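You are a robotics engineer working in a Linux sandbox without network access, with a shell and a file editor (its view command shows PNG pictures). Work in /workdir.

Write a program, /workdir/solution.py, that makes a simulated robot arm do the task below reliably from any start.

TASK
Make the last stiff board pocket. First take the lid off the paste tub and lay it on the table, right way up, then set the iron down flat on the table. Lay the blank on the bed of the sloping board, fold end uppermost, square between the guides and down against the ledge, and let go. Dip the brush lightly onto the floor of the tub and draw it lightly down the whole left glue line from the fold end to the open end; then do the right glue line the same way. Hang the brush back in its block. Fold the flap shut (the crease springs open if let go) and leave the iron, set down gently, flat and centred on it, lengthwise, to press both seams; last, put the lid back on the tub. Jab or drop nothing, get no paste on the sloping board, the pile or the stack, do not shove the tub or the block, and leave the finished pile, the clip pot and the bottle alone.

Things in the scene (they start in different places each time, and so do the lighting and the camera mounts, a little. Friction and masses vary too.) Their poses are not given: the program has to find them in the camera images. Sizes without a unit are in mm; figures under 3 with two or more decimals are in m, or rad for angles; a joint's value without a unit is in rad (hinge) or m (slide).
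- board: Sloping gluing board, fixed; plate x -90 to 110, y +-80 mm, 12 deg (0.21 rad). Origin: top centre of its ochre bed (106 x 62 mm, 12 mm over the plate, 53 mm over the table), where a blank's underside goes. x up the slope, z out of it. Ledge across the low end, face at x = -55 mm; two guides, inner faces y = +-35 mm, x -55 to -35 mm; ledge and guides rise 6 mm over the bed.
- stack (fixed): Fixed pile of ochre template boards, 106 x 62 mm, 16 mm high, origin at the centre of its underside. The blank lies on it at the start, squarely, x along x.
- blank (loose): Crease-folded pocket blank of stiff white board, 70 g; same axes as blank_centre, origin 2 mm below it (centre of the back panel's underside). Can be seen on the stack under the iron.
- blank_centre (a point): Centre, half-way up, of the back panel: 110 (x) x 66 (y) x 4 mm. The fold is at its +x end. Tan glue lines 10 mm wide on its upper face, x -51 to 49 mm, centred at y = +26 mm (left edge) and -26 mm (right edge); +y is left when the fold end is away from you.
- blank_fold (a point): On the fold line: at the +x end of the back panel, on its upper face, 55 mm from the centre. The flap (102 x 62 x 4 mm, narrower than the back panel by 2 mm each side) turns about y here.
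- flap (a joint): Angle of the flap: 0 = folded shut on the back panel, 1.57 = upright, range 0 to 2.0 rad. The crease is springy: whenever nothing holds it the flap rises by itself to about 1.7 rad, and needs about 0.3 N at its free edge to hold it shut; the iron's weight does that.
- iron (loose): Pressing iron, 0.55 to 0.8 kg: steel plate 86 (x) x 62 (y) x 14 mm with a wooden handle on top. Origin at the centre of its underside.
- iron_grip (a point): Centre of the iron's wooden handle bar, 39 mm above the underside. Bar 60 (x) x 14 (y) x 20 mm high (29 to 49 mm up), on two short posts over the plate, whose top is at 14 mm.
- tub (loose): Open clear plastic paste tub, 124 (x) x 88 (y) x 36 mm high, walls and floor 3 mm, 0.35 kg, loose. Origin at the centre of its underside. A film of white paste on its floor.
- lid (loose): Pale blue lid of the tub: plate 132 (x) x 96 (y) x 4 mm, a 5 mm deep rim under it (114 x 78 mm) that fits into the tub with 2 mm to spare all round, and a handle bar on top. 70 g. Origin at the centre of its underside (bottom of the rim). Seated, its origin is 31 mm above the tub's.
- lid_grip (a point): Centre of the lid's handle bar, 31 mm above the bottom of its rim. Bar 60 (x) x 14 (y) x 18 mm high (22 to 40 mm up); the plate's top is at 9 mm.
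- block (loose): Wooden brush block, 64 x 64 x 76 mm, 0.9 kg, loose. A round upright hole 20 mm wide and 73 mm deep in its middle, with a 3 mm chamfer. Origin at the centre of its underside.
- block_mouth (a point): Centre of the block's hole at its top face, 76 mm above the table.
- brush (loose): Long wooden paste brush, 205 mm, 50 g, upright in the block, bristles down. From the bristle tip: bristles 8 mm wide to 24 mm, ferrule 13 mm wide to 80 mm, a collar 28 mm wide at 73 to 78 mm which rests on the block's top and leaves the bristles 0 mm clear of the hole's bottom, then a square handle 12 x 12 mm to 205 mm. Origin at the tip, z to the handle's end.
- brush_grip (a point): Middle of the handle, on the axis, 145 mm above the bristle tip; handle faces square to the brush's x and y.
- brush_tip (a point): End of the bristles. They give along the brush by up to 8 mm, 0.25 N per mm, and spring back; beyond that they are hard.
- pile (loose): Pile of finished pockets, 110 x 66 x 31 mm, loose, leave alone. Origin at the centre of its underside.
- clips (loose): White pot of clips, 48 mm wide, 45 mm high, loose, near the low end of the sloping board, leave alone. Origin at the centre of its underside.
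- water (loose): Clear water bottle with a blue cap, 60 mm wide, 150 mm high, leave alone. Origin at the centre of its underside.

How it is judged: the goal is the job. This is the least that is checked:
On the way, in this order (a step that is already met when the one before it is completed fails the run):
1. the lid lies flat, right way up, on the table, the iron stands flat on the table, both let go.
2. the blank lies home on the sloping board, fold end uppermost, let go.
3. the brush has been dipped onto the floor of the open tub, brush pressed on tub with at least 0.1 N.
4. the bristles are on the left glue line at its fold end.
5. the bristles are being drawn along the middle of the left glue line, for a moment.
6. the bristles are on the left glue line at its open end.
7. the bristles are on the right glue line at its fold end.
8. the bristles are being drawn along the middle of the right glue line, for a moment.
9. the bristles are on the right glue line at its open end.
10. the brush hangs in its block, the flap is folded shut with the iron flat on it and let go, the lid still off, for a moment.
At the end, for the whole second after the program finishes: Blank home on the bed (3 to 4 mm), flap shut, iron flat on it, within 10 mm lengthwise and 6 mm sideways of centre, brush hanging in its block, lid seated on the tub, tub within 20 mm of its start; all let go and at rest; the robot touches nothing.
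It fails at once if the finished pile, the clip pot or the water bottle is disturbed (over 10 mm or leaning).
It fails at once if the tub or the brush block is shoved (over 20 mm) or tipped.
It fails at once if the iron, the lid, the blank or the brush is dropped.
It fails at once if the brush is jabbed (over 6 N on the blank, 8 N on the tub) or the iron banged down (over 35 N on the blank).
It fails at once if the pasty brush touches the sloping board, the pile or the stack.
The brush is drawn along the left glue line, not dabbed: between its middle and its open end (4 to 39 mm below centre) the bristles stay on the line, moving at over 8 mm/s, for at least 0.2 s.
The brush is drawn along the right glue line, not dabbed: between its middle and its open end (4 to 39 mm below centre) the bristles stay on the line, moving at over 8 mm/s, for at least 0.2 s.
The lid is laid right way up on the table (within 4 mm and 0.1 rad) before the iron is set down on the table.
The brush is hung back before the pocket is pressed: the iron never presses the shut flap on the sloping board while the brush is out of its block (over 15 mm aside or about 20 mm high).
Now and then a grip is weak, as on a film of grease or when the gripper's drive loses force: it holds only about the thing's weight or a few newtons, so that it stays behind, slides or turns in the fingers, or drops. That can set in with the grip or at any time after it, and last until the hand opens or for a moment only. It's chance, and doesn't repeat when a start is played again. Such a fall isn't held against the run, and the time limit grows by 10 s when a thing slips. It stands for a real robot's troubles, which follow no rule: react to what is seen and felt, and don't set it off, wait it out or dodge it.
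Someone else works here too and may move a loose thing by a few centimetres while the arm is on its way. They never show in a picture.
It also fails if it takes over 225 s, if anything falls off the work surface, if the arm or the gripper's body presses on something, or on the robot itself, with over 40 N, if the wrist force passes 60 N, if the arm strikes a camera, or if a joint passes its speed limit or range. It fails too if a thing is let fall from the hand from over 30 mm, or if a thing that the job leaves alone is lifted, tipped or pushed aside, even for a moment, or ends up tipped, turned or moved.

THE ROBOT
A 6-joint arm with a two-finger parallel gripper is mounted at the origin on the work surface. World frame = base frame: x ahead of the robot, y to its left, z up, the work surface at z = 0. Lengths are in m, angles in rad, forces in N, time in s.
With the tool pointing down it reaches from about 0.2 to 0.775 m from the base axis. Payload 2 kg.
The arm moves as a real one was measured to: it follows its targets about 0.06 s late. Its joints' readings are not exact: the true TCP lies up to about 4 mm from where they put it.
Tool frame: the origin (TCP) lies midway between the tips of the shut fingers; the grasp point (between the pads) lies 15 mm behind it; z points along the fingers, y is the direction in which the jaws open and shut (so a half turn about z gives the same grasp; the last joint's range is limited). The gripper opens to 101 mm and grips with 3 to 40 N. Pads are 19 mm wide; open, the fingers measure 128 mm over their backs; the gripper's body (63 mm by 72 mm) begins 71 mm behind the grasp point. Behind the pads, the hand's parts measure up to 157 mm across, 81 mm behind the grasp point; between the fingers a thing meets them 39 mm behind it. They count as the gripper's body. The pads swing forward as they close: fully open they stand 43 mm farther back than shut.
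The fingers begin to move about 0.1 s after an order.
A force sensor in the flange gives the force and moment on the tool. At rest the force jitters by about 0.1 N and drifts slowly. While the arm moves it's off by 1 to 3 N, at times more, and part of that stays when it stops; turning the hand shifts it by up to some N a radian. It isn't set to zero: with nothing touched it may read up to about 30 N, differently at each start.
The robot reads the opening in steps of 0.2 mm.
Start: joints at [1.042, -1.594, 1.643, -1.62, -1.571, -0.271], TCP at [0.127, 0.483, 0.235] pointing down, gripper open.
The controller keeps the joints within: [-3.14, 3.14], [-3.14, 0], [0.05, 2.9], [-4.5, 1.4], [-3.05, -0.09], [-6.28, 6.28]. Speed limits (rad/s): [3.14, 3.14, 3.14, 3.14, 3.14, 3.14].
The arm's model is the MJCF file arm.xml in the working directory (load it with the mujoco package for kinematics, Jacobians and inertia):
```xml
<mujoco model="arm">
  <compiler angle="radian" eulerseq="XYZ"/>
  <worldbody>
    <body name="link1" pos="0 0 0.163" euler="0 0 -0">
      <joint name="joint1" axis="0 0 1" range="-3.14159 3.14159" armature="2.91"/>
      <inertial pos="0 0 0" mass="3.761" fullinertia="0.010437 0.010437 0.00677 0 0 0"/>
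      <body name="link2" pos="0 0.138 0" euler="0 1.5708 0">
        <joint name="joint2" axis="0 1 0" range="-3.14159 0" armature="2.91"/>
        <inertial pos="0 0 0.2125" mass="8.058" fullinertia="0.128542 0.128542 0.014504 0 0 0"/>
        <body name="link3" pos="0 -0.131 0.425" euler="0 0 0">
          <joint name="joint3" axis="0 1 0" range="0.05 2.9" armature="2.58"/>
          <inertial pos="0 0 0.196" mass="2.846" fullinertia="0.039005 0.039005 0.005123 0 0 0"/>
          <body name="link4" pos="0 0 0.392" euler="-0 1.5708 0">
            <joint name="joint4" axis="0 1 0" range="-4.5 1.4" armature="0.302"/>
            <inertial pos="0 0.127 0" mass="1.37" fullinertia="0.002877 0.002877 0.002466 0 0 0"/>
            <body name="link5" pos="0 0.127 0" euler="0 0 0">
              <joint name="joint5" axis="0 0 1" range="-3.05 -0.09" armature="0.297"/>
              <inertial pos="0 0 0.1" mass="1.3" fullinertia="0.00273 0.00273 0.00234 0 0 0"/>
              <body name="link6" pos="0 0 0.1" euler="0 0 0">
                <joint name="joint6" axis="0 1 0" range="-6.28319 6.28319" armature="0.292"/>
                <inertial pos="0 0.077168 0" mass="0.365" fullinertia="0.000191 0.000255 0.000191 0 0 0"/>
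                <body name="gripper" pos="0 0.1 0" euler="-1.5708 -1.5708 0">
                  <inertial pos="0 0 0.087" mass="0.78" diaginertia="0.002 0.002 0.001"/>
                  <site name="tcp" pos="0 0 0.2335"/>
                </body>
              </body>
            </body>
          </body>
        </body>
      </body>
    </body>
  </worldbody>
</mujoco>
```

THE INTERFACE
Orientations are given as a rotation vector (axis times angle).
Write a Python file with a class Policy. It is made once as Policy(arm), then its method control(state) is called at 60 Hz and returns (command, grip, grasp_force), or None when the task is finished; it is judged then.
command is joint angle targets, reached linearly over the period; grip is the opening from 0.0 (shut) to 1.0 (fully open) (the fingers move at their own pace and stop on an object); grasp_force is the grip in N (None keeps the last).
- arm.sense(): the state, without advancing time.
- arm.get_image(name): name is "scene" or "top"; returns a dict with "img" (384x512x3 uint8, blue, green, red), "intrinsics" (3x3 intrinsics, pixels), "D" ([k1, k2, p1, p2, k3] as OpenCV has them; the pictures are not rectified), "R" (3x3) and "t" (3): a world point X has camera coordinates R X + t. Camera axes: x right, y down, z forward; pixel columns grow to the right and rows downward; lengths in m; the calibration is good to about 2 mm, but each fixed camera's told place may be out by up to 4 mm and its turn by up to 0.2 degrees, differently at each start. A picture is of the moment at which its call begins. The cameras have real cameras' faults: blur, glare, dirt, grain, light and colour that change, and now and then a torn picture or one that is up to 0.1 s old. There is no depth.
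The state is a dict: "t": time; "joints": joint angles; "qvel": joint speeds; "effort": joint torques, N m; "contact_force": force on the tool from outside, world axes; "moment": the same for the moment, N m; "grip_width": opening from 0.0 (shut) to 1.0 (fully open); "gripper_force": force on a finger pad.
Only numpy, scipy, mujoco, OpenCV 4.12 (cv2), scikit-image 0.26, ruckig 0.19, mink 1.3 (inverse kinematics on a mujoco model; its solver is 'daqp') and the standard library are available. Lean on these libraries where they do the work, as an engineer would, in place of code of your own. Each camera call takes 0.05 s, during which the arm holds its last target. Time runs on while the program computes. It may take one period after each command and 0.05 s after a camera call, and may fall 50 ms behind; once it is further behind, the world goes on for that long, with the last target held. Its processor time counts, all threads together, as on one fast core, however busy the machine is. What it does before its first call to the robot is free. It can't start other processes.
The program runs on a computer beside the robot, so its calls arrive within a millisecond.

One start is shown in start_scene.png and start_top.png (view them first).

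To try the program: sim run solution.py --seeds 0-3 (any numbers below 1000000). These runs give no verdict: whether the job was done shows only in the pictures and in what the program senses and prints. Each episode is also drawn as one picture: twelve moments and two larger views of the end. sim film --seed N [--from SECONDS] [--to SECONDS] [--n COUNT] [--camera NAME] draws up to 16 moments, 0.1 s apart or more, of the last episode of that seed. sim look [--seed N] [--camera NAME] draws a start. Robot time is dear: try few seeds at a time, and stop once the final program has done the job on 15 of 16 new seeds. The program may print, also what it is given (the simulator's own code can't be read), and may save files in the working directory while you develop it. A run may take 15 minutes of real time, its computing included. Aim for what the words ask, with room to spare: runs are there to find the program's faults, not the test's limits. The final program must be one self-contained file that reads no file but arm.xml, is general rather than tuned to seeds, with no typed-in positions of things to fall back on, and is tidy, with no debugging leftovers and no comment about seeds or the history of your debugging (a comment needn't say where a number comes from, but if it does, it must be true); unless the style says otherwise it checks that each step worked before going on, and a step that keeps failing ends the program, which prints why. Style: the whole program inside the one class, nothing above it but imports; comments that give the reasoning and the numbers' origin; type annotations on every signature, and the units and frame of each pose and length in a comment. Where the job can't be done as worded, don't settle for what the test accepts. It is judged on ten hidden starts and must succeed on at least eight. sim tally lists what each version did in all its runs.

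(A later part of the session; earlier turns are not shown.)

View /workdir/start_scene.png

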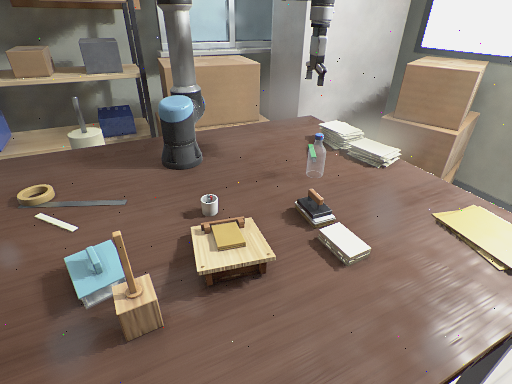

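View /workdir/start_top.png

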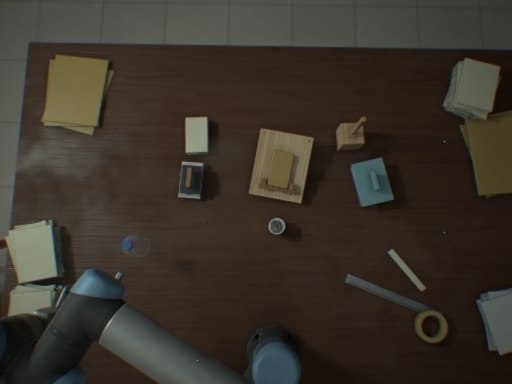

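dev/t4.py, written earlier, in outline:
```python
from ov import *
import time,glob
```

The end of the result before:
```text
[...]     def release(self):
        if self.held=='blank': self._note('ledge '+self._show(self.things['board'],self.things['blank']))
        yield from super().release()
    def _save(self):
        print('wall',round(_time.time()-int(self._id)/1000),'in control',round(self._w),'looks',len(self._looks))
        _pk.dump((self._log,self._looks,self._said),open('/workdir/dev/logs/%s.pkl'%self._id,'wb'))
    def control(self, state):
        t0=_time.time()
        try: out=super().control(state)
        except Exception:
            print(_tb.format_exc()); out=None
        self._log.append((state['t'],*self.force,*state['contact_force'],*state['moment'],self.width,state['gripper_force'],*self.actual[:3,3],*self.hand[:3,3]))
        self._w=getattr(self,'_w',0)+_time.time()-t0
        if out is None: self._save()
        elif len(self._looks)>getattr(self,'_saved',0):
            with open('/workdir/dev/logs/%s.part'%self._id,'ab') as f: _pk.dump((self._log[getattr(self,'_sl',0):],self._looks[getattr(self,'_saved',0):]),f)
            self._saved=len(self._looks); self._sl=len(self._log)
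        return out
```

```bash
cd /workdir && cat -n solution.py | sed -n 246,275p; echo ...; cat -n solution.py | sed -n 702,880p
```

```bash
cd /workdir/dev && cat ov.py; nproc; ls starts | wc -l; sim tally | tail -30
```

```text
   246	        return cv2.remap(view[layer], pixels, None, cv2.INTER_LINEAR, borderMode=cv2.BORDER_REPLICATE), plane
   247	
   248	    def edges(self, view: View, name: str, T: Array, others: list[Box], length: float) -> Array:
   249	        """The edges that the camera sees of a thing at T, in pieces about `length` (m) long.
   250	
   251	        Returns the two ends of each piece in the thing's frame (m). Boxes in `others` may hide pieces.
   252	        """
   253	        eye, own, lines = self.eye(view), [], []
   254	        circle = np.linspace(0, 2 * np.pi, 9)
   255	        if name == "clips":
   256	            lines = [np.c_[0.024 * np.cos(circle), 0.024 * np.sin(circle), np.full(9, 0.045)]]
   257	        elif name == "tub":  # clear walls: only the rim and the paste show; anticlockwise, as both are paler inside
   258	            corners = np.array([(1, 1, 1), (-1, 1, 1), (-1, -1, 1), (1, -1, 1), (1, 1, 1)])
   259	            rim, toward = corners * [0.062, 0.044, 0.036], self.apply(np.linalg.inv(T), eye)
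   260	            lines = [np.array([a, b]) for a, b in zip(rim, rim[1:]) if np.cross(b - a, toward - a)[2] > 0]  # far sides
   261	            lines.append(corners * [0.059, 0.041, 0.003])
   262	        elif name == "brush":  # outlines of bristles, ferrule and handle as seen from the eye, and the collar
   263	            side = np.cross(self.apply(np.linalg.inv(T), eye), [0, 0, 1])
   264	            side /= np.linalg.norm(side)
   265	            for radius, z0, z1 in ((0.004, 0.003, 0.022), (0.0065, 0.026, 0.064), (0.006 * np.abs(side).sum(), 0.09, 0.2)):
   266	                lines += [s * radius * side + np.array([(0, 0, z0), (0, 0, z1)]) for s in (-1, 1)]
   267	            collar = np.c_[0.014 * np.cos(circle), 0.014 * np.sin(circle), np.full(9, 0.0755)]
   268	            collar[:, 2] += 0.0025 * np.sign(np.cross(collar, side)[:, 2])  # lower edge in front, upper behind
   269	            lines.append(collar)
   270	        else:
   271	            own = self.boxes(name, T)
   272	            for B, half in self.boxes(name, np.eye(4)):
   273	                for axis, a, b in product(np.nonzero(half > 0.005)[0], (-1, 1), (-1, 1)):
   274	                    end = 1 - 0.002 / half[axis]  # corners are blurred
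   275	                    lines.append(self.apply(B, np.roll([(-end, a, b), (end, a, b)], axis, 1) * half))
...
   702	                return
   703	            self.say(f"the {name} has been moved by {np.linalg.norm(self.offset(T, self.things[name])) * 1e3:.0f} mm")
   704	            self.shift_thing(name, T)
   705	        raise self.Setback(f"the {name} keeps moving")
   706	
   707	    def pick(self, name: str) -> Steps:
   708	        """Grip a thing, lift it 20 mm and weigh it."""
   709	        width, x, z, squeeze = self.GRIPS[name]
   710	        self.opening, self.squeeze = width + 2 * self.SLACK, 10.0
   711	        if name == "blank" and self.jostled:  # it may not overhang: keep the fingertips above what it lies on
   712	            z = 0.001
   713	        grasp = self.pose(x, 0, z - self.swing(width))  # hand pose in the thing's frame
   714	        # The fingers wait 20 mm over a handle's top; over the blank, the gripper's body waits above the flap.
   715	        rise = {"brush": 0.065, "blank": 0.055}.get(name, 0.047)
   716	        base = "block" if name == "brush" else name
   717	        yield from self.approach(base, np.linalg.inv(self.things[base]) @ self.things[name] @ grasp @ self.pose(z=rise))
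   718	        hand = self.things[name] @ grasp
   719	        yield from self.move(hand, 0.05, 3.0)
   720	        zero = yield from self.wait(0.2)
   721	        # Feel for one side and centre on it: closing then shoves nothing, and the thing can be put back exactly.
   722	        yield from self.move(hand @ self.pose(y=self.SLACK - 0.006), 0.05, 3.0)
   723	        if (yield from self.creep((0, 0.013, 0), 2.0, 0.01, zero)):
   724	            hand = hand @ self.pose(y=self.offset(hand, self.actual)[1] - (self.width - width) / 2)
   725	            self.shift_thing(name, hand @ np.linalg.inv(grasp))
   726	        self.source = self.things[name]
   727	        if self.on_table(name):
   728	            self.spots[name] = self.source
   729	        yield from self.move(hand, 0.05, 5.0)
   730	        while self.opening > width - 0.004:  # slowly and softly: the pads swing down as they close
   731	            self.opening -= 0.04 * self.DT
   732	            yield from self.tick()
   733	        self.opening = 0.0
   734	        yield from self.wait(0.15)
   735	        if abs(self.width - width) > 0.0025:
   736	            raise self.Setback(f"the fingers closed to {self.width * 1e3:.0f} mm on the {name}")
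   737	        self.squeeze = squeeze
   738	        yield from self.wait(0.3)
   739	        self.held, self.in_hand, self.pad, self.slips = name, np.linalg.inv(grasp), 0.0, 0
   740	        yield from self.move(self.pose(z=0.02) @ hand, 0.04, 15.0)
   741	        self.load = float((zero - (yield from self.wait(0.4)))[2])
   742	        if self.weak() or self.load < (4.5 if name == "iron" else 0.25):  # the brush, the lightest, weighs 0.5 N
   743	            yield from self.creep((0, 0, -0.02), self.load + 2.0, 0.008)
   744	            yield from self.release()
   745	            self.things[name], self.lost = self.source, False
   746	            raise self.Setback(f"the grip on the {name} is weak")
   747	        self.pad = self.state["gripper_force"]
   748	        # Fingers that have slid and caught again press harder. So do they on the wide blank, which turns in them
   749	        # so easily that it needs the same care.
   750	        self.slips = int(self.pad > 0.95 * squeeze)
   751	
   752	    def weak(self) -> bool:
   753	        """Whether the grip is weak just now; sound ones read 0.76 of the ordered force or more."""
   754	        return self.state["gripper_force"] < 0.7 * self.squeeze
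   755	
   756	    def check_grip(self) -> None:
   757	        """Nothing but putting it down is to be begun with a thing that may be sliding."""
   758	        if self.held and self.weak() and not self.mending:
   759	            raise self.Setback(f"the grip on the {self.held} has weakened")
   760	
   761	    def holding(self, T: Array) -> Array:
   762	        """World hand pose that puts the held thing at the world pose T."""
   763	        return T @ np.linalg.inv(self.in_hand)
   764	
   765	    def lower(self, T: Array, force: float, speeds: tuple[float, float, float]) -> Steps:
   766	        """Lower the held thing from over the world pose T until it is borne with `force` (N).
   767	
   768	        The speeds (m/s) hold down to 10 mm above, to 4 mm above, and for the rest. After a slip the touch may
   769	        come early, so the first is not used. Returns the height over T at the touch (m).
   770	        """
   771	        zero = yield from self.wait(0.25)
   772	        down = self.hand[:3, :3].T @ -T[:3, 2]  # hand frame
   773	        for floor, pace in ((0.01, speeds[1 if self.slips else 0]), (0.004, speeds[1]), (-0.012, speeds[2])):
   774	            way = self.offset(T, self.hand @ self.in_hand)[2] - floor
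   775	            if way > 0.001 and (yield from self.creep(down * way, force, pace, zero)):
   776	                return float(self.offset(T, self.actual @ self.in_hand)[2])
   777	        raise self.Setback(f"the {self.held} met nothing on its way down")
   778	
   779	    def set_down(self, T: Array) -> Steps:
   780	        """Lower the held thing until it lies flat at the world pose T; returns the height of its first touch (m)."""
   781	        height = yield from self.lower(T, max(0.8 * self.load, 1.2), (0.05, 0.012, 0.005))
   782	        if height > 0.0025:  # it has slid or turned in the fingers: slacken them, so that it can turn flat
   783	            self.squeeze = 10.0
   784	            yield from self.wait(0.2)
   785	            yield from self.creep((0, 0, -height), 3.0, 0.008, np.zeros(3))
   786	        return height
   787	
   788	    def release(self) -> Steps:
   789	        """Let go and rise clear of the thing."""
   790	        name, self.held, self.load = self.held, None, 0.0
   791	        self.opening = self.GRIPS[name][0] + 2 * self.SLACK
   792	        yield from self.wait(0.4)
   793	        yield from self.move(self.hand @ self.pose(z={"brush": 0.065, "blank": 0.03}.get(name, 0.047)), 0.15)
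   794	
   795	    def verify(self, name: str, T: Array, tolerance: float) -> Steps:
   796	        """Check that a thing that was let go is within `tolerance` (m) of the world pose T."""
   797	        self.things[name] = T
   798	        seen, score = self.fit((yield from self.look(("scene",))), name, T)
   799	        if score < self.SEEN + 0.15 or self.gap(seen, T) > tolerance:
   800	            seen, score = self.search((yield from self.clear_look(T)), name, T)
   801	            if score < self.SEEN or self.gap(seen, T) > tolerance:
   802	                raise self.Setback(f"the {name} does not lie where it was put")
   803	
   804	    def free_spot(self, name: str) -> Array:
   805	        """A world pose on bare table near a thing, toward the board, that the scene camera can see."""
   806	        T, size = self.things[name], self.boxes(name, np.eye(4))[0][1]
   807	        points = self.obstacles(name if T[2, 3] < 0.002 else None)[:, :2]
   808	        screens = self.boxes("blank", self.things["board"]) + self.boxes("block", self.things["block"])
   809	        options = []
   810	        for row, column in product(*(range(0, n, 7) for n in self.clutter.shape)):
   811	            x, y = self.AREA[0] + self.CELL * np.array([column, row])
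   812	            if 0.3 < np.hypot(x, y) < 0.7:  # well inside the arm's reach
   813	                spot = self.pose(x, y, 0, self.yaw(T))
   814	                room = np.linalg.norm(np.maximum(np.abs((points - [x, y]) @ spot[:2, :2]) - size[:2], 0), axis=1).min()
   815	                unseen = self.hidden(self.eyes["scene"], self.lattice((spot, size), 2), screens).mean()
   816	                way = np.hypot(x - T[0, 3], y - T[1, 3]) + 0.8 * np.linalg.norm(self.offset(spot, self.things["board"]))
   817	                # All as extra way (m). 45 mm of room leaves space for the fingers even if a neighbour is moved.
   818	                options.append((way + 10 * max(0, 0.045 - room) + 0.3 * unseen + 30 * self.clutter[row, column], spot))
   819	        return min(options, key=itemgetter(0))[1]
   820	
   821	    def park(self) -> Steps:
   822	        """Set the held lid or iron down on its spot on the table and let go."""
   823	        name, spot = self.held, self.spots[self.held]
   824	        yield from self.travel(self.holding(spot @ self.pose(z=self.CLEARANCE[name])))
   825	        yield from self.set_down(spot)
   826	        yield from self.release()
   827	        yield from self.verify(name, spot, 0.007)
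   828	
   829	    def inspect_brush(self, noise: float) -> Steps:
   830	        """See where the brush sits across the jaws; returns by how much the belief about its tip was corrected (m).
   831	
   832	        An offset of under `noise` (m) is put down to the camera.
   833	        """
   834	        views = yield from self.look(("scene",))
   835	        believed, pads = self.things["brush"], self.actual @ self.pose(z=0.015)
   836	        T, score = self.fit(views, "brush", believed, (0,))
   837	        turns = [pads @ self.pose(pitch=a) @ np.linalg.inv(pads) @ believed for a in np.arange(-0.4, 0.41, 0.02)]
   838	        best = max((self.fit(views, "brush", P, ()) for P in turns), key=itemgetter(1))[0]
   839	        turned, better = self.fit(views, "brush", best, (0, 4), pads)
   840	        if better > score + (0.04 if self.slips else 0.12):  # things behind the grey ferrule can feign a small turn
   841	            T, score = turned, better
   842	        aside = abs(self.offset(believed, T)[0])
   843	        if aside < noise or score < self.SEEN:
   844	            return 0.0
   845	        self.in_hand = np.linalg.inv(self.actual) @ T
   846	        return aside
   847	
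   848	    def dab(self, T: Array) -> Steps:
   849	        """Lower the brush onto the world pose T until the bristles press with 0.9 N: 3.6 of their 8 mm of give."""
   850	        height = yield from self.lower(T, 0.9, (0.05, 0.02, 0.01))
   851	        self.in_hand = self.in_hand @ self.pose(z=-0.0036 - height)  # the touch shows how far it has slid
   852	        if np.linalg.norm(self.in_hand[:3, 3]) > 0.185:  # under 20 mm of the handle is left between the pads
   853	            raise self.Setback("the brush has slid far down the fingers")
   854	
   855	    def hang_brush(self) -> Steps:
   856	        """Hang the held brush back just where it hung and let go."""
   857	        over = self.pose(z=0.073 + self.CLEARANCE["brush"])
   858	        yield from self.approach("block", self.holding(self.hung @ over))
   859	        hung = self.things["block"] @ self.hung
   860	        if (yield from self.inspect_brush(0.007)):
   861	            yield from self.move(self.holding(hung @ over), 0.05)
   862	        for _ in range(6):
   863	            zero = yield from self.wait(0.2)
   864	            # Bristles or ferrule stop it over 45 mm high if they miss; the collar of a brush that has slid, less.
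   865	            if (yield from self.lower(hung, 1.0, (0.035, 0.025, 0.008))) < 0.04:
   866	                break
   867	            push = ((yield from self.wait(0.2)) - zero)[:2]  # the chamfer pushes toward the middle of the hole
   868	            step = self.pose(*0.002 * push / np.linalg.norm(push))
   869	            hung = step @ hung
   870	            yield from self.move(step @ self.hand @ self.pose(z=0.008), 0.05)
   871	        else:
   872	            raise self.Setback("the brush misses the hole")
   873	        yield from self.release()
   874	        self.things["brush"] = hung
   875	        if not self.brush_hangs((yield from self.look(("scene",)))):
   876	            raise self.Setback("the brush does not hang in its block")
   877	
   878	    def brush_hangs(self, views: list[View]) -> bool:
   879	        """Whether the handle stands over the block."""
   880	        block = self.things["block"]
```

```text
import sys,os
from lg import *
exec(open(os.environ.get('SRC','/workdir/solution.py')).read())
def times(K): return sorted({k['t'] for k in K})
def at(K,t): return int(np.argmin([abs(x-t) for x in times(K)]))
def views(p,K,i):
    out=[]
    for k in [k for k in K if k['t']==times(K)[i]]:
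        p.flap=k.get('flap',1.8)
        p.things=dict(k['things']); p.camera_fix=dict(k['fix']); p.arm_boxes=lambda k=k:k['arm']; p.actual=k['actual']; p.held=k['held']
        v=p.develop(k['camera'],[k['shot']]); v['raw']=cv2.undistort(k['shot']['img'],k['shot']['intrinsics'],np.array(k['shot']['D'])); out.append(v)
    return out
def crop(p,v,centre,draw,r=45,Z=400):
    c=p.project(v,centre); z=Z/(2*r); A=np.array([[z,0,Z/2-z*c[0]],[0,z,Z/2-z*c[1]]])
    im=cv2.warpAffine(v['raw'],A,(Z,Z),flags=cv2.INTER_CUBIC)
    for n,T in draw:
        E=p.edges(v,n,T,v["arm"],.02)
        if len(E): cv2.polylines(im,((p.project(v,p.apply(T,E))*z+A[:,2])*16).astype(np.int32),False,(0,255,0),1,cv2.LINE_AA,4)
    return im
def mk():
    os.chdir('/workdir'); p=Policy(None); os.chdir('/workdir/dev'); return p
if __name__=='__main__':
    L,K,S=load(sys.argv[1]); p=mk(); ims=[]
    for a in sys.argv[2:]:
        t,n=a.split(':')[:2]; i=at(K,float(t)); V=views(p,K,i)
        T=p.things[n]; d=[] if a.count(':')>1 else [(n,T)]
        row=[crop(p,v,T[:3,3]+[0,0,.03],d,r=40 if v['camera']=='top' else 55) for v in V]
        cv2.putText(row[0],'%s %.1f'%(n,times(K)[i]),(5,15),0,.5,(0,255,255)); ims+=row
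    ims+=[0*ims[0]]*(-len(ims)%4)
    cv2.imwrite('b.png',np.vstack([np.hstack(ims[i:i+4]) for i in range(0,len(ims),4)]))
4
60
version 1, dev/grab.py: 2 runs, on seeds 0-1; peak wrist force 0 N, highest fall 0 mm, largest shift of a thing to be left alone 0 mm
version 2, dev/grab.py: 60 runs, on seeds 0-59; peak wrist force 0 N, highest fall 0 mm, largest shift of a thing to be left alone 0 mm
version 3, dev/exp1.py: 1 runs, on seeds 3; peak wrist force 9 N, highest fall 0 mm, largest shift of a thing to be left alone 0 mm
version 4, dev/dev.py: 1 runs, on seeds 3; peak wrist force 18 N, highest fall 0 mm, largest shift of a thing to be left alone 0 mm
version 5, dev/dev.py: 1 runs, on seeds 3; peak wrist force 11 N, highest fall 0 mm, largest shift of a thing to be left alone 0 mm
version 6, dev/dev.py: 3 runs, on seeds 3-5; peak wrist force 37 N, highest fall 0 mm, largest shift of a thing to be left alone 198 mm
version 7, dev/dev.py: 3 runs, on seeds 4,6-7; peak wrist force 12 N, highest fall 0 mm, largest shift of a thing to be left alone 0 mm
version 8, dev/dev.py: 8 runs, on seeds 8-15; peak wrist force 13 N, highest fall 0 mm, largest shift of a thing to be left alone 0 mm
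version 9, dev/dev.py: 4 runs, on seeds 16-19; peak wrist force 51 N, highest fall 98 mm, largest shift of a thing to be left alone 0 mm
version 10, dev/dev.py: 4 runs, on seeds 18,20-22; peak wrist force 10 N, highest fall 61 mm, largest shift of a thing to be left alone 0 mm
The program as it stands hasn't run.
```

```bash
cd /workdir/dev && cat > t11.py <<'E'
from t4 import *
from multiprocessing import Pool
def one(f):
    p=mk(); d=pickle.load(open(f,'rb')); p.feel(d['s'])
    V=[p.develop(c,d[c][:3]) for c in ('top','scene')]
    p.things={}; out=f[-7:-4]
    for name, rest, turns in (("board", p.pose(z=0.053, pitch=-p.SLOPE), 48), ("lid", p.pose(z=0.031), 24),("block", p.pose(), 12),("pile", p.pose(), 24), ("iron", p.pose(z=0.024), 24), ("clips", p.pose(), 1)):
        found=[(T,s) for T,s in p.sweep(V,"loaded iron" if name=="iron" else name,rest,p.AREA,turns) if p.vacant(T[:3,3])]
        fits=[p.fit(V,name,T) for T,s in found[:3]]
        p.things[name]=fits[0][0]
        if name=='board':
            p.register(V,{name:p.sight(V,name)},None); p.things[name]=p.fit(V,name,p.things[name])[0]
        out+=f" |{name[:2]} {fits[0][0][0,3]:.2f},{fits[0][0][1,3]:+.2f} "+'/'.join('%02d'%(100*s) for _,s in found[:2])+' '+'/'.join('%02d'%(100*s) for _,s in fits)
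    return out
if __name__=='__main__':
    for r in Pool(4).imap(one,sorted(glob.glob('starts/*.pkl'))): print(r,flush=True)
E
OMP_NUM_THREADS=1 python3 t11.py
```

```text
000 |bo 0.54,-0.01 39/31 67/47/42 |li 0.50,+0.30 41/31 73/50/43 |bl 0.63,-0.21 47/31 71/51/36 |pi 0.64,+0.21 54/41 78/70/56 |ir 0.49,-0.25 46/27 73/45/46 |cl 0.36,+0.01 51/27 80/51/48
001 |bo 0.54,+0.03 35/28 60/40/43 |li 0.47,+0.27 44/30 74/53/44 |bl 0.64,+0.21 43/27 70/39/45 |pi 0.65,-0.23 51/38 78/67/49 |ir 0.49,-0.29 36/25 69/36/28 |cl 0.37,+0.00 53/27 86/46/00
002 |bo 0.54,-0.01 46/35 75/49/45 |li 0.49,+0.29 44/31 77/77/49 |bl 0.65,-0.22 48/30 76/41/52 |pi 0.65,+0.21 53/38 78/69/36 |ir 0.48,-0.26 38/33 67/52/44 |cl 0.38,+0.03 52/31 84/55/52
003 |bo 0.53,-0.02 45/30 75/49/44 |li 0.47,+0.27 47/31 77/53/49 |bl 0.64,+0.23 46/34 68/68/44 |pi 0.64,-0.21 53/40 80/69/34 |ir 0.50,-0.29 40/34 72/69/42 |cl 0.39,-0.02 49/26 82/50/43
004 |bo 0.55,+0.00 46/34 76/49/45 |li 0.49,+0.27 45/29 74/50/44 |bl 0.64,-0.20 46/30 72/44/39 |pi 0.65,+0.21 50/39 74/68/60 |ir 0.50,-0.27 39/25 70/23/39 |cl 0.38,+0.01 48/26 79/83/45
005 |bo 0.55,+0.02 43/24 74/34/43 |li 0.46,-0.25 47/37 74/55/37 |bl 0.64,+0.23 42/33 72/72/50 |pi 0.65,-0.20 53/38 77/68/37 |ir 0.46,+0.27 38/24 68/42/41 |cl 0.37,+0.03 52/25 83/48/47
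006 |bo 0.55,-0.01 41/28 75/45/44 |li 0.49,-0.29 45/34 71/51/45 |bl 0.65,-0.21 46/30 75/46/44 |pi 0.63,+0.23 51/36 75/64/53 |ir 0.51,+0.28 38/33 76/76/65 |cl 0.36,-0.02 48/26 80/51/37
007 |bo 0.55,+0.02 48/29 78/43/42 |li 0.47,+0.30 47/31 77/77/38 |bl 0.64,-0.22 46/30 71/38/43 |pi 0.65,+0.22 52/42 77/69/45 |ir 0.50,-0.28 45/27 73/41/43 |cl 0.36,+0.01 48/27 82/46/43
008 |bo 0.54,+0.03 45/24 76/47/43 |li 0.47,-0.28 44/33 74/74/50 |bl 0.64,-0.21 46/35 77/44/50 |pi 0.65,+0.22 53/37 78/66/51 |ir 0.51,+0.27 39/34 71/60/24 |cl 0.37,-0.01 50/26 84/52/49
009 |bo 0.56,-0.01 40/23 64/33/35 |li 0.46,-0.27 39/30 69/47/48 |bl 0.65,-0.20 43/29 73/73/36 |pi 0.65,+0.21 43/30 67/58/39 |ir 0.50,+0.29 37/27 67/26/45 |cl 0.38,+0.04 50/26 76/45/51
010 |bo 0.56,-0.01 45/32 76/46/42 |li 0.49,+0.26 45/31 76/48/41 |bl 0.65,-0.21 46/32 77/52/45 |pi 0.65,+0.21 53/38 78/62/26 |ir 0.48,-0.25 42/28 72/23/47 |cl 0.39,-0.01 52/27 82/50/46
011 |bo 0.53,-0.00 35/24 65/39/39 |li 0.50,-0.27 40/27 61/40/35 |bl 0.63,-0.24 43/26 67/40/39 |pi 0.64,+0.23 44/29 70/54/36 |ir 0.47,+0.29 28/21 52/30/35 |cl 0.36,+0.00 43/27 68/46/36
012 |bo 0.54,+0.03 42/26 67/37/37 |li 0.48,+0.26 44/31 73/73/46 |bl 0.64,-0.22 46/29 72/39/51 |pi 0.65,+0.21 50/35 78/61/38 |ir 0.50,-0.25 37/26 64/45/43 |cl 0.39,+0.03 54/26 84/46/46
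013 |bo 0.56,+0.02 43/24 73/36/37 |li 0.46,+0.30 44/27 77/45/36 |bl 0.64,-0.21 48/28 72/41/41 |pi 0.63,+0.23 51/36 78/58/58 |ir 0.51,-0.25 36/24 67/42/40 |cl 0.38,+0.04 51/24 82/43/49
014 |bo 0.55,-0.01 45/24 74/43/42 |li 0.48,-0.27 43/33 73/48/43 |bl 0.64,+0.24 44/32 70/60/53 |pi 0.64,-0.22 56/40 81/57/63 |ir 0.49,+0.28 37/33 68/53/50 |cl 0.38,+0.01 51/27 82/49/46
015 |bo 0.55,+0.02 42/24 74/41/43 |li 0.48,-0.25 46/36 74/53/39 |bl 0.65,-0.24 44/27 74/40/43 |pi 0.64,+0.22 53/34 82/66/52 |ir 0.49,+0.26 41/25 67/34/38 |cl 0.39,-0.00 50/31 83/63/47
016 |bo 0.55,-0.00 35/24 60/39/40 |li 0.49,+0.25 45/33 76/56/45 |bl 0.65,-0.20 47/29 69/39/39 |pi 0.64,+0.21 48/38 74/61/45 |ir 0.47,-0.26 40/34 69/55/26 |cl 0.37,+0.00 51/27 82/51/42
017 |bo 0.56,-0.02 38/24 61/37/38 |li 0.49,-0.30 44/32 72/49/36 |bl 0.65,-0.20 48/32 72/72/38 |pi 0.64,+0.20 46/32 67/52/57 |ir 0.47,+0.27 37/31 74/73/27 |cl 0.37,+0.01 47/24 77/00/46
018 |bo 0.55,+0.02 38/27 69/43/39 |li 0.49,-0.29 45/25 68/46/37 |bl 0.65,-0.20 44/26 70/38/44 |pi 0.65,+0.23 45/33 69/51/60 |ir 0.51,+0.28 35/31 67/54/26 |cl 0.38,+0.02 47/26 72/41/52
019 |bo 0.54,+0.03 43/31 75/45/47 |li 0.47,-0.25 49/36 78/56/49 |bl 0.64,+0.23 45/32 69/50/42 |pi 0.64,-0.21 52/34 81/64/48 |ir 0.48,+0.29 39/24 72/46/39 |cl 0.36,+0.02 49/26 84/38/47
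020 |bo 0.54,-0.01 48/31 78/47/41 |li 0.49,-0.28 46/35 72/48/46 |bl 0.63,-0.24 46/27 70/45/45 |pi 0.63,+0.21 52/39 78/60/61 |ir 0.48,+0.25 38/24 68/42/42 |cl 0.38,+0.00 51/29 83/50/45
021 |bo 0.55,+0.01 40/23 63/30/38 |li 0.51,-0.26 47/27 71/41/41 |bl 0.63,+0.24 41/34 62/48/46 |pi 0.64,-0.20 53/33 73/60/40 |ir 0.49,+0.30 32/24 65/43/30 |cl 0.38,-0.00 48/24 78/79/42
022 |bo 0.54,-0.02 42/28 75/44/42 |li 0.46,-0.27 42/30 71/45/47 |bl 0.63,+0.21 46/34 73/49/53 |pi 0.64,-0.23 49/36 81/61/63 |ir 0.48,+0.30 34/28 72/47/36 |cl 0.36,-0.03 45/25 75/42/00
023 |bo 0.55,+0.01 42/31 73/45/42 |li 0.49,+0.29 47/31 78/49/78 |bl 0.64,-0.23 45/31 70/52/42 |pi 0.64,+0.22 53/36 76/64/55 |ir 0.50,-0.28 37/25 68/38/43 |cl 0.38,+0.00 50/25 81/51/49
024 |bo 0.54,-0.00 45/28 70/39/36 |li 0.49,+0.28 47/32 80/52/52 |bl 0.63,-0.20 47/33 77/48/50 |pi 0.64,+0.22 55/39 80/69/51 |ir 0.50,-0.26 40/27 74/36/38 |cl 0.37,+0.02 51/27 83/54/28
025 |bo 0.54,-0.03 38/23 66/37/33 |li 0.46,+0.26 45/31 77/49/45 |bl 0.64,-0.24 49/29 76/34/40 |pi 0.64,+0.21 54/37 79/62/38 |ir 0.47,-0.29 38/33 66/64/36 |cl 0.36,+0.01 51/28 83/51/48
026 |bo 0.55,-0.01 41/24 70/45/33 |li 0.49,-0.29 48/35 75/56/46 |bl 0.65,+0.22 42/32 71/46/47 |pi 0.64,-0.23 47/40 77/69/77 |ir 0.50,+0.28 38/26 69/27/37 |cl 0.39,+0.02 49/30 83/50/44
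027 |bo 0.55,-0.01 40/29 74/45/42 |li 0.51,+0.29 37/26 67/44/39 |bl 0.65,-0.23 44/26 71/44/37 |pi 0.64,+0.23 45/35 70/60/40 |ir 0.48,-0.25 37/25 65/39/38 |cl 0.39,-0.04 46/27 78/45/46
028 |bo 0.56,+0.03 45/34 80/50/50 |li 0.46,+0.27 46/29 78/48/49 |bl 0.64,+0.23 44/30 72/38/41 |pi 0.63,-0.20 49/38 76/63/42 |ir 0.49,-0.26 43/27 72/38/40 |cl 0.37,-0.02 53/30 86/54/51
029 |bo 0.53,-0.00 41/24 68/39/38 |li 0.47,+0.25 44/27 76/46/43 |bl 0.65,-0.22 45/29 66/30/40 |pi 0.64,+0.20 50/35 75/60/41 |ir 0.46,-0.29 38/23 69/32/38 |cl 0.37,-0.00 47/26 80/40/00
030 |bo 0.54,-0.00 40/24 65/42/41 |li 0.48,-0.27 47/36 72/53/46 |bl 0.64,+0.22 41/33 71/47/42 |pi 0.64,-0.22 48/37 76/68/36 |ir 0.50,+0.29 38/32 69/69/43 |cl 0.38,-0.03 51/30 82/48/55
031 |bo 0.56,-0.02 46/29 68/38/38 |li 0.49,+0.25 43/30 79/51/52 |bl 0.63,-0.22 43/32 76/56/52 |pi 0.64,+0.20 53/39 81/71/52 |ir 0.51,-0.28 41/28 73/39/45 |cl 0.38,+0.01 52/29 81/53/56
032 |bo 0.53,+0.01 40/29 71/46/45 |li 0.50,-0.27 45/31 66/44/43 |bl 0.65,-0.22 42/29 68/70/42 |pi 0.63,+0.20 53/28 77/57/57 |ir 0.49,+0.30 35/24 67/39/35 |cl 0.38,-0.04 48/27 80/49/50
033 |bo 0.54,+0.00 47/30 78/47/42 |li 0.49,+0.27 44/31 78/50/78 |bl 0.64,-0.24 47/28 72/44/44 |pi 0.63,+0.22 50/40 78/65/60 |ir 0.47,-0.27 42/34 71/59/45 |cl 0.36,+0.04 50/25 82/45/00
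034 |bo 0.53,+0.02 41/28 76/47/45 |li 0.48,-0.25 47/29 73/47/42 |bl 0.63,-0.21 47/28 72/44/37 |pi 0.63,+0.21 49/31 72/58/55 |ir 0.48,+0.29 42/25 77/50/35 |cl 0.37,+0.01 51/26 78/48/57
035 |bo 0.54,-0.00 40/23 69/29/29 |li 0.50,-0.26 46/33 72/46/46 |bl 0.64,+0.22 45/32 69/50/42 |pi 0.64,-0.24 52/32 77/59/43 |ir 0.47,+0.25 40/23 73/40/44 |cl 0.36,-0.01 50/28 82/52/45
036 |bo 0.54,-0.01 42/30 73/47/43 |li 0.49,+0.28 43/29 77/48/49 |bl 0.64,+0.21 44/29 65/43/38 |pi 0.65,-0.23 51/40 79/66/44 |ir 0.47,-0.29 45/28 71/31/42 |cl 0.38,-0.04 52/31 82/53/55
037 |bo 0.56,+0.01 42/25 72/43/43 |li 0.48,+0.27 46/29 76/47/44 |bl 0.64,-0.21 40/27 69/38/38 |pi 0.65,+0.20 45/36 73/59/41 |ir 0.47,-0.29 38/25 67/39/40 |cl 0.38,-0.01 45/28 78/52/50
038 |bo 0.54,-0.02 39/23 65/32/30 |li 0.48,-0.28 42/34 69/47/41 |bl 0.64,-0.22 46/28 73/43/45 |pi 0.64,+0.21 49/35 79/58/50 |ir 0.50,+0.25 39/34 68/56/37 |cl 0.38,+0.01 50/25 81/38/47
039 |bo 0.55,+0.00 39/28 70/43/41 |li 0.51,-0.27 48/32 75/51/46 |bl 0.65,+0.23 42/29 66/66/42 |pi 0.64,-0.23 52/38 76/64/62 |ir 0.49,+0.29 36/33 70/59/35 |cl 0.37,-0.02 51/26 83/36/49
040 |bo 0.55,+0.01 39/29 66/41/42 |li 0.49,-0.26 44/32 71/46/47 |bl 0.64,+0.24 43/29 67/46/42 |pi 0.63,-0.24 49/31 78/62/56 |ir 0.49,+0.30 39/31 75/59/48 |cl 0.37,+0.01 48/23 82/00
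041 |bo 0.56,+0.02 46/23 74/34/41 |li 0.47,-0.27 46/35 73/55/41 |bl 0.63,+0.24 44/34 65/49/65 |pi 0.64,-0.21 50/32 80/58/51 |ir 0.50,+0.27 35/33 70/56/43 |cl 0.38,+0.02 50/24 79/46/43
042 |bo 0.56,-0.00 43/23 74/39/39 |li 0.47,+0.30 42/28 78/44/48 |bl 0.65,-0.22 49/33 75/75/41 |pi 0.64,+0.23 52/40 81/67/31 |ir 0.47,-0.28 44/36 71/71/38 |cl 0.37,+0.04 51/27 81/51/55
043 |bo 0.55,-0.03 45/24 74/34/45 |li 0.49,+0.26 45/30 77/50/51 |bl 0.65,+0.24 45/34 68/48/39 |pi 0.63,-0.22 56/41 77/58/66 |ir 0.48,-0.28 38/25 73/29/38 |cl 0.38,+0.01 48/25 80/47/49
044 |bo 0.54,-0.02 43/27 75/44/40 |li 0.47,+0.29 43/29 74/49/47 |bl 0.65,+0.22 44/31 66/40/38 |pi 0.65,-0.21 48/35 73/65/46 |ir 0.50,-0.27 38/24 71/21/45 |cl 0.39,-0.03 49/25 81/50/45
045 |bo 0.54,+0.00 41/30 65/47/38 |li 0.48,-0.27 45/32 72/53/48 |bl 0.65,+0.22 46/34 75/52/52 |pi 0.64,-0.20 54/33 81/57/43 |ir 0.49,+0.29 39/27 78/45/38 |cl 0.36,+0.01 47/26 80/57/45
046 |bo 0.56,-0.03 45/31 78/49/43 |li 0.51,+0.26 46/30 76/46/48 |bl 0.63,-0.21 47/31 77/52/50 |pi 0.63,+0.21 52/40 79/65/33 |ir 0.49,-0.26 43/29 73/26/35 |cl 0.38,-0.04 49/27 82/47/55
047 |bo 0.55,+0.02 40/30 67/43/45 |li 0.51,+0.27 46/33 79/55/46 |bl 0.64,+0.24 42/34 70/47/48 |pi 0.65,-0.21 54/43 80/69/42 |ir 0.49,-0.29 44/26 70/36/36 |cl 0.37,+0.01 51/26 80/47/47
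048 |bo 0.54,+0.00 42/29 77/47/44 |li 0.50,-0.29 44/34 71/47/42 |bl 0.64,-0.23 42/31 68/47/42 |pi 0.65,+0.23 47/29 76/53/48 |ir 0.49,+0.29 38/32 72/62/47 |cl 0.39,+0.01 48/26 79/51/48
049 |bo 0.54,+0.01 44/26 76/41/46 |li 0.49,+0.25 46/32 79/58/46 |bl 0.63,+0.23 46/30 67/44/42 |pi 0.65,-0.20 56/42 81/71/42 |ir 0.48,-0.29 46/29 75/75/42 |cl 0.37,-0.04 51/32 86/60/56
050 |bo 0.55,+0.02 40/28 67/46/49 |li 0.47,+0.28 45/31 78/78/52 |bl 0.63,-0.24 47/32 73/45/54 |pi 0.65,+0.20 54/37 81/81/63 |ir 0.48,-0.28 42/28 67/33/36 |cl 0.37,+0.02 53/28 85/49/47
051 |bo 0.55,-0.01 37/27 59/41/37 |li 0.48,-0.27 43/30 70/48/52 |bl 0.64,-0.22 41/28 74/44/43 |pi 0.64,+0.24 49/35 75/62/62 |ir 0.50,+0.26 39/33 73/73/50 |cl 0.37,-0.02 48/24 81/00/44
052 |bo 0.55,+0.01 41/30 76/46/41 |li 0.49,+0.30 45/27 75/44/45 |bl 0.64,+0.23 42/34 72/51/53 |pi 0.63,-0.20 57/38 80/69/44 |ir 0.48,-0.25 39/25 66/28/40 |cl 0.39,-0.01 52/28 84/48/53
053 |bo 0.53,+0.01 41/29 70/48/37 |li 0.51,-0.26 48/34 75/51/49 |bl 0.64,-0.23 43/27 68/40/41 |pi 0.64,+0.20 52/34 76/65/38 |ir 0.47,+0.29 38/23 73/40/42 |cl 0.36,-0.04 51/26 82/45/44
054 |bo 0.54,+0.00 43/27 73/41/36 |li 0.51,-0.25 43/31 65/47/39 |bl 0.64,-0.21 44/27 69/47/42 |pi 0.65,+0.21 50/37 74/63/42 |ir 0.47,+0.27 36/24 67/25/39 |cl 0.39,-0.03 50/28 75/53/50
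055 |bo 0.56,+0.02 41/25 71/44/35 |li 0.46,-0.27 44/33 72/51/46 |bl 0.64,+0.24 41/32 71/55/50 |pi 0.64,-0.24 51/31 79/60/42 |ir 0.48,+0.29 38/29 68/52/43 |cl 0.37,-0.03 52/27 84/47/46
056 |bo 0.55,-0.03 35/22 62/61/33 |li 0.49,+0.26 37/28 67/45/38 |bl 0.64,-0.21 38/26 66/66/36 |pi 0.64,+0.21 45/34 65/58/48 |ir 0.50,-0.29 33/24 65/29/31 |cl 0.38,-0.01 46/23 69/45/39
057 |bo 0.55,-0.00 42/33 75/50/41 |li 0.47,-0.28 46/34 72/49/44 |bl 0.65,-0.22 44/30 73/72/44 |pi 0.64,+0.22 53/33 79/61/54 |ir 0.48,+0.26 38/24 69/40/40 |cl 0.38,+0.04 52/27 84/54/00
058 |bo 0.54,+0.02 45/23 74/40/38 |li 0.48,-0.25 48/38 72/54/72 |bl 0.65,+0.22 42/28 72/50/40 |pi 0.64,-0.23 52/35 77/63/45 |ir 0.50,+0.26 37/24 65/38/35 |cl 0.36,+0.01 52/26 82/57/38
059 |bo 0.54,+0.02 42/32 73/45/41 |li 0.46,-0.25 48/34 74/51/30 |bl 0.63,+0.21 44/33 61/48/47 |pi 0.64,-0.21 49/28 77/44/53 |ir 0.47,+0.26 35/22 67/39/29 |cl 0.36,+0.03 50/25 81/73/44
```

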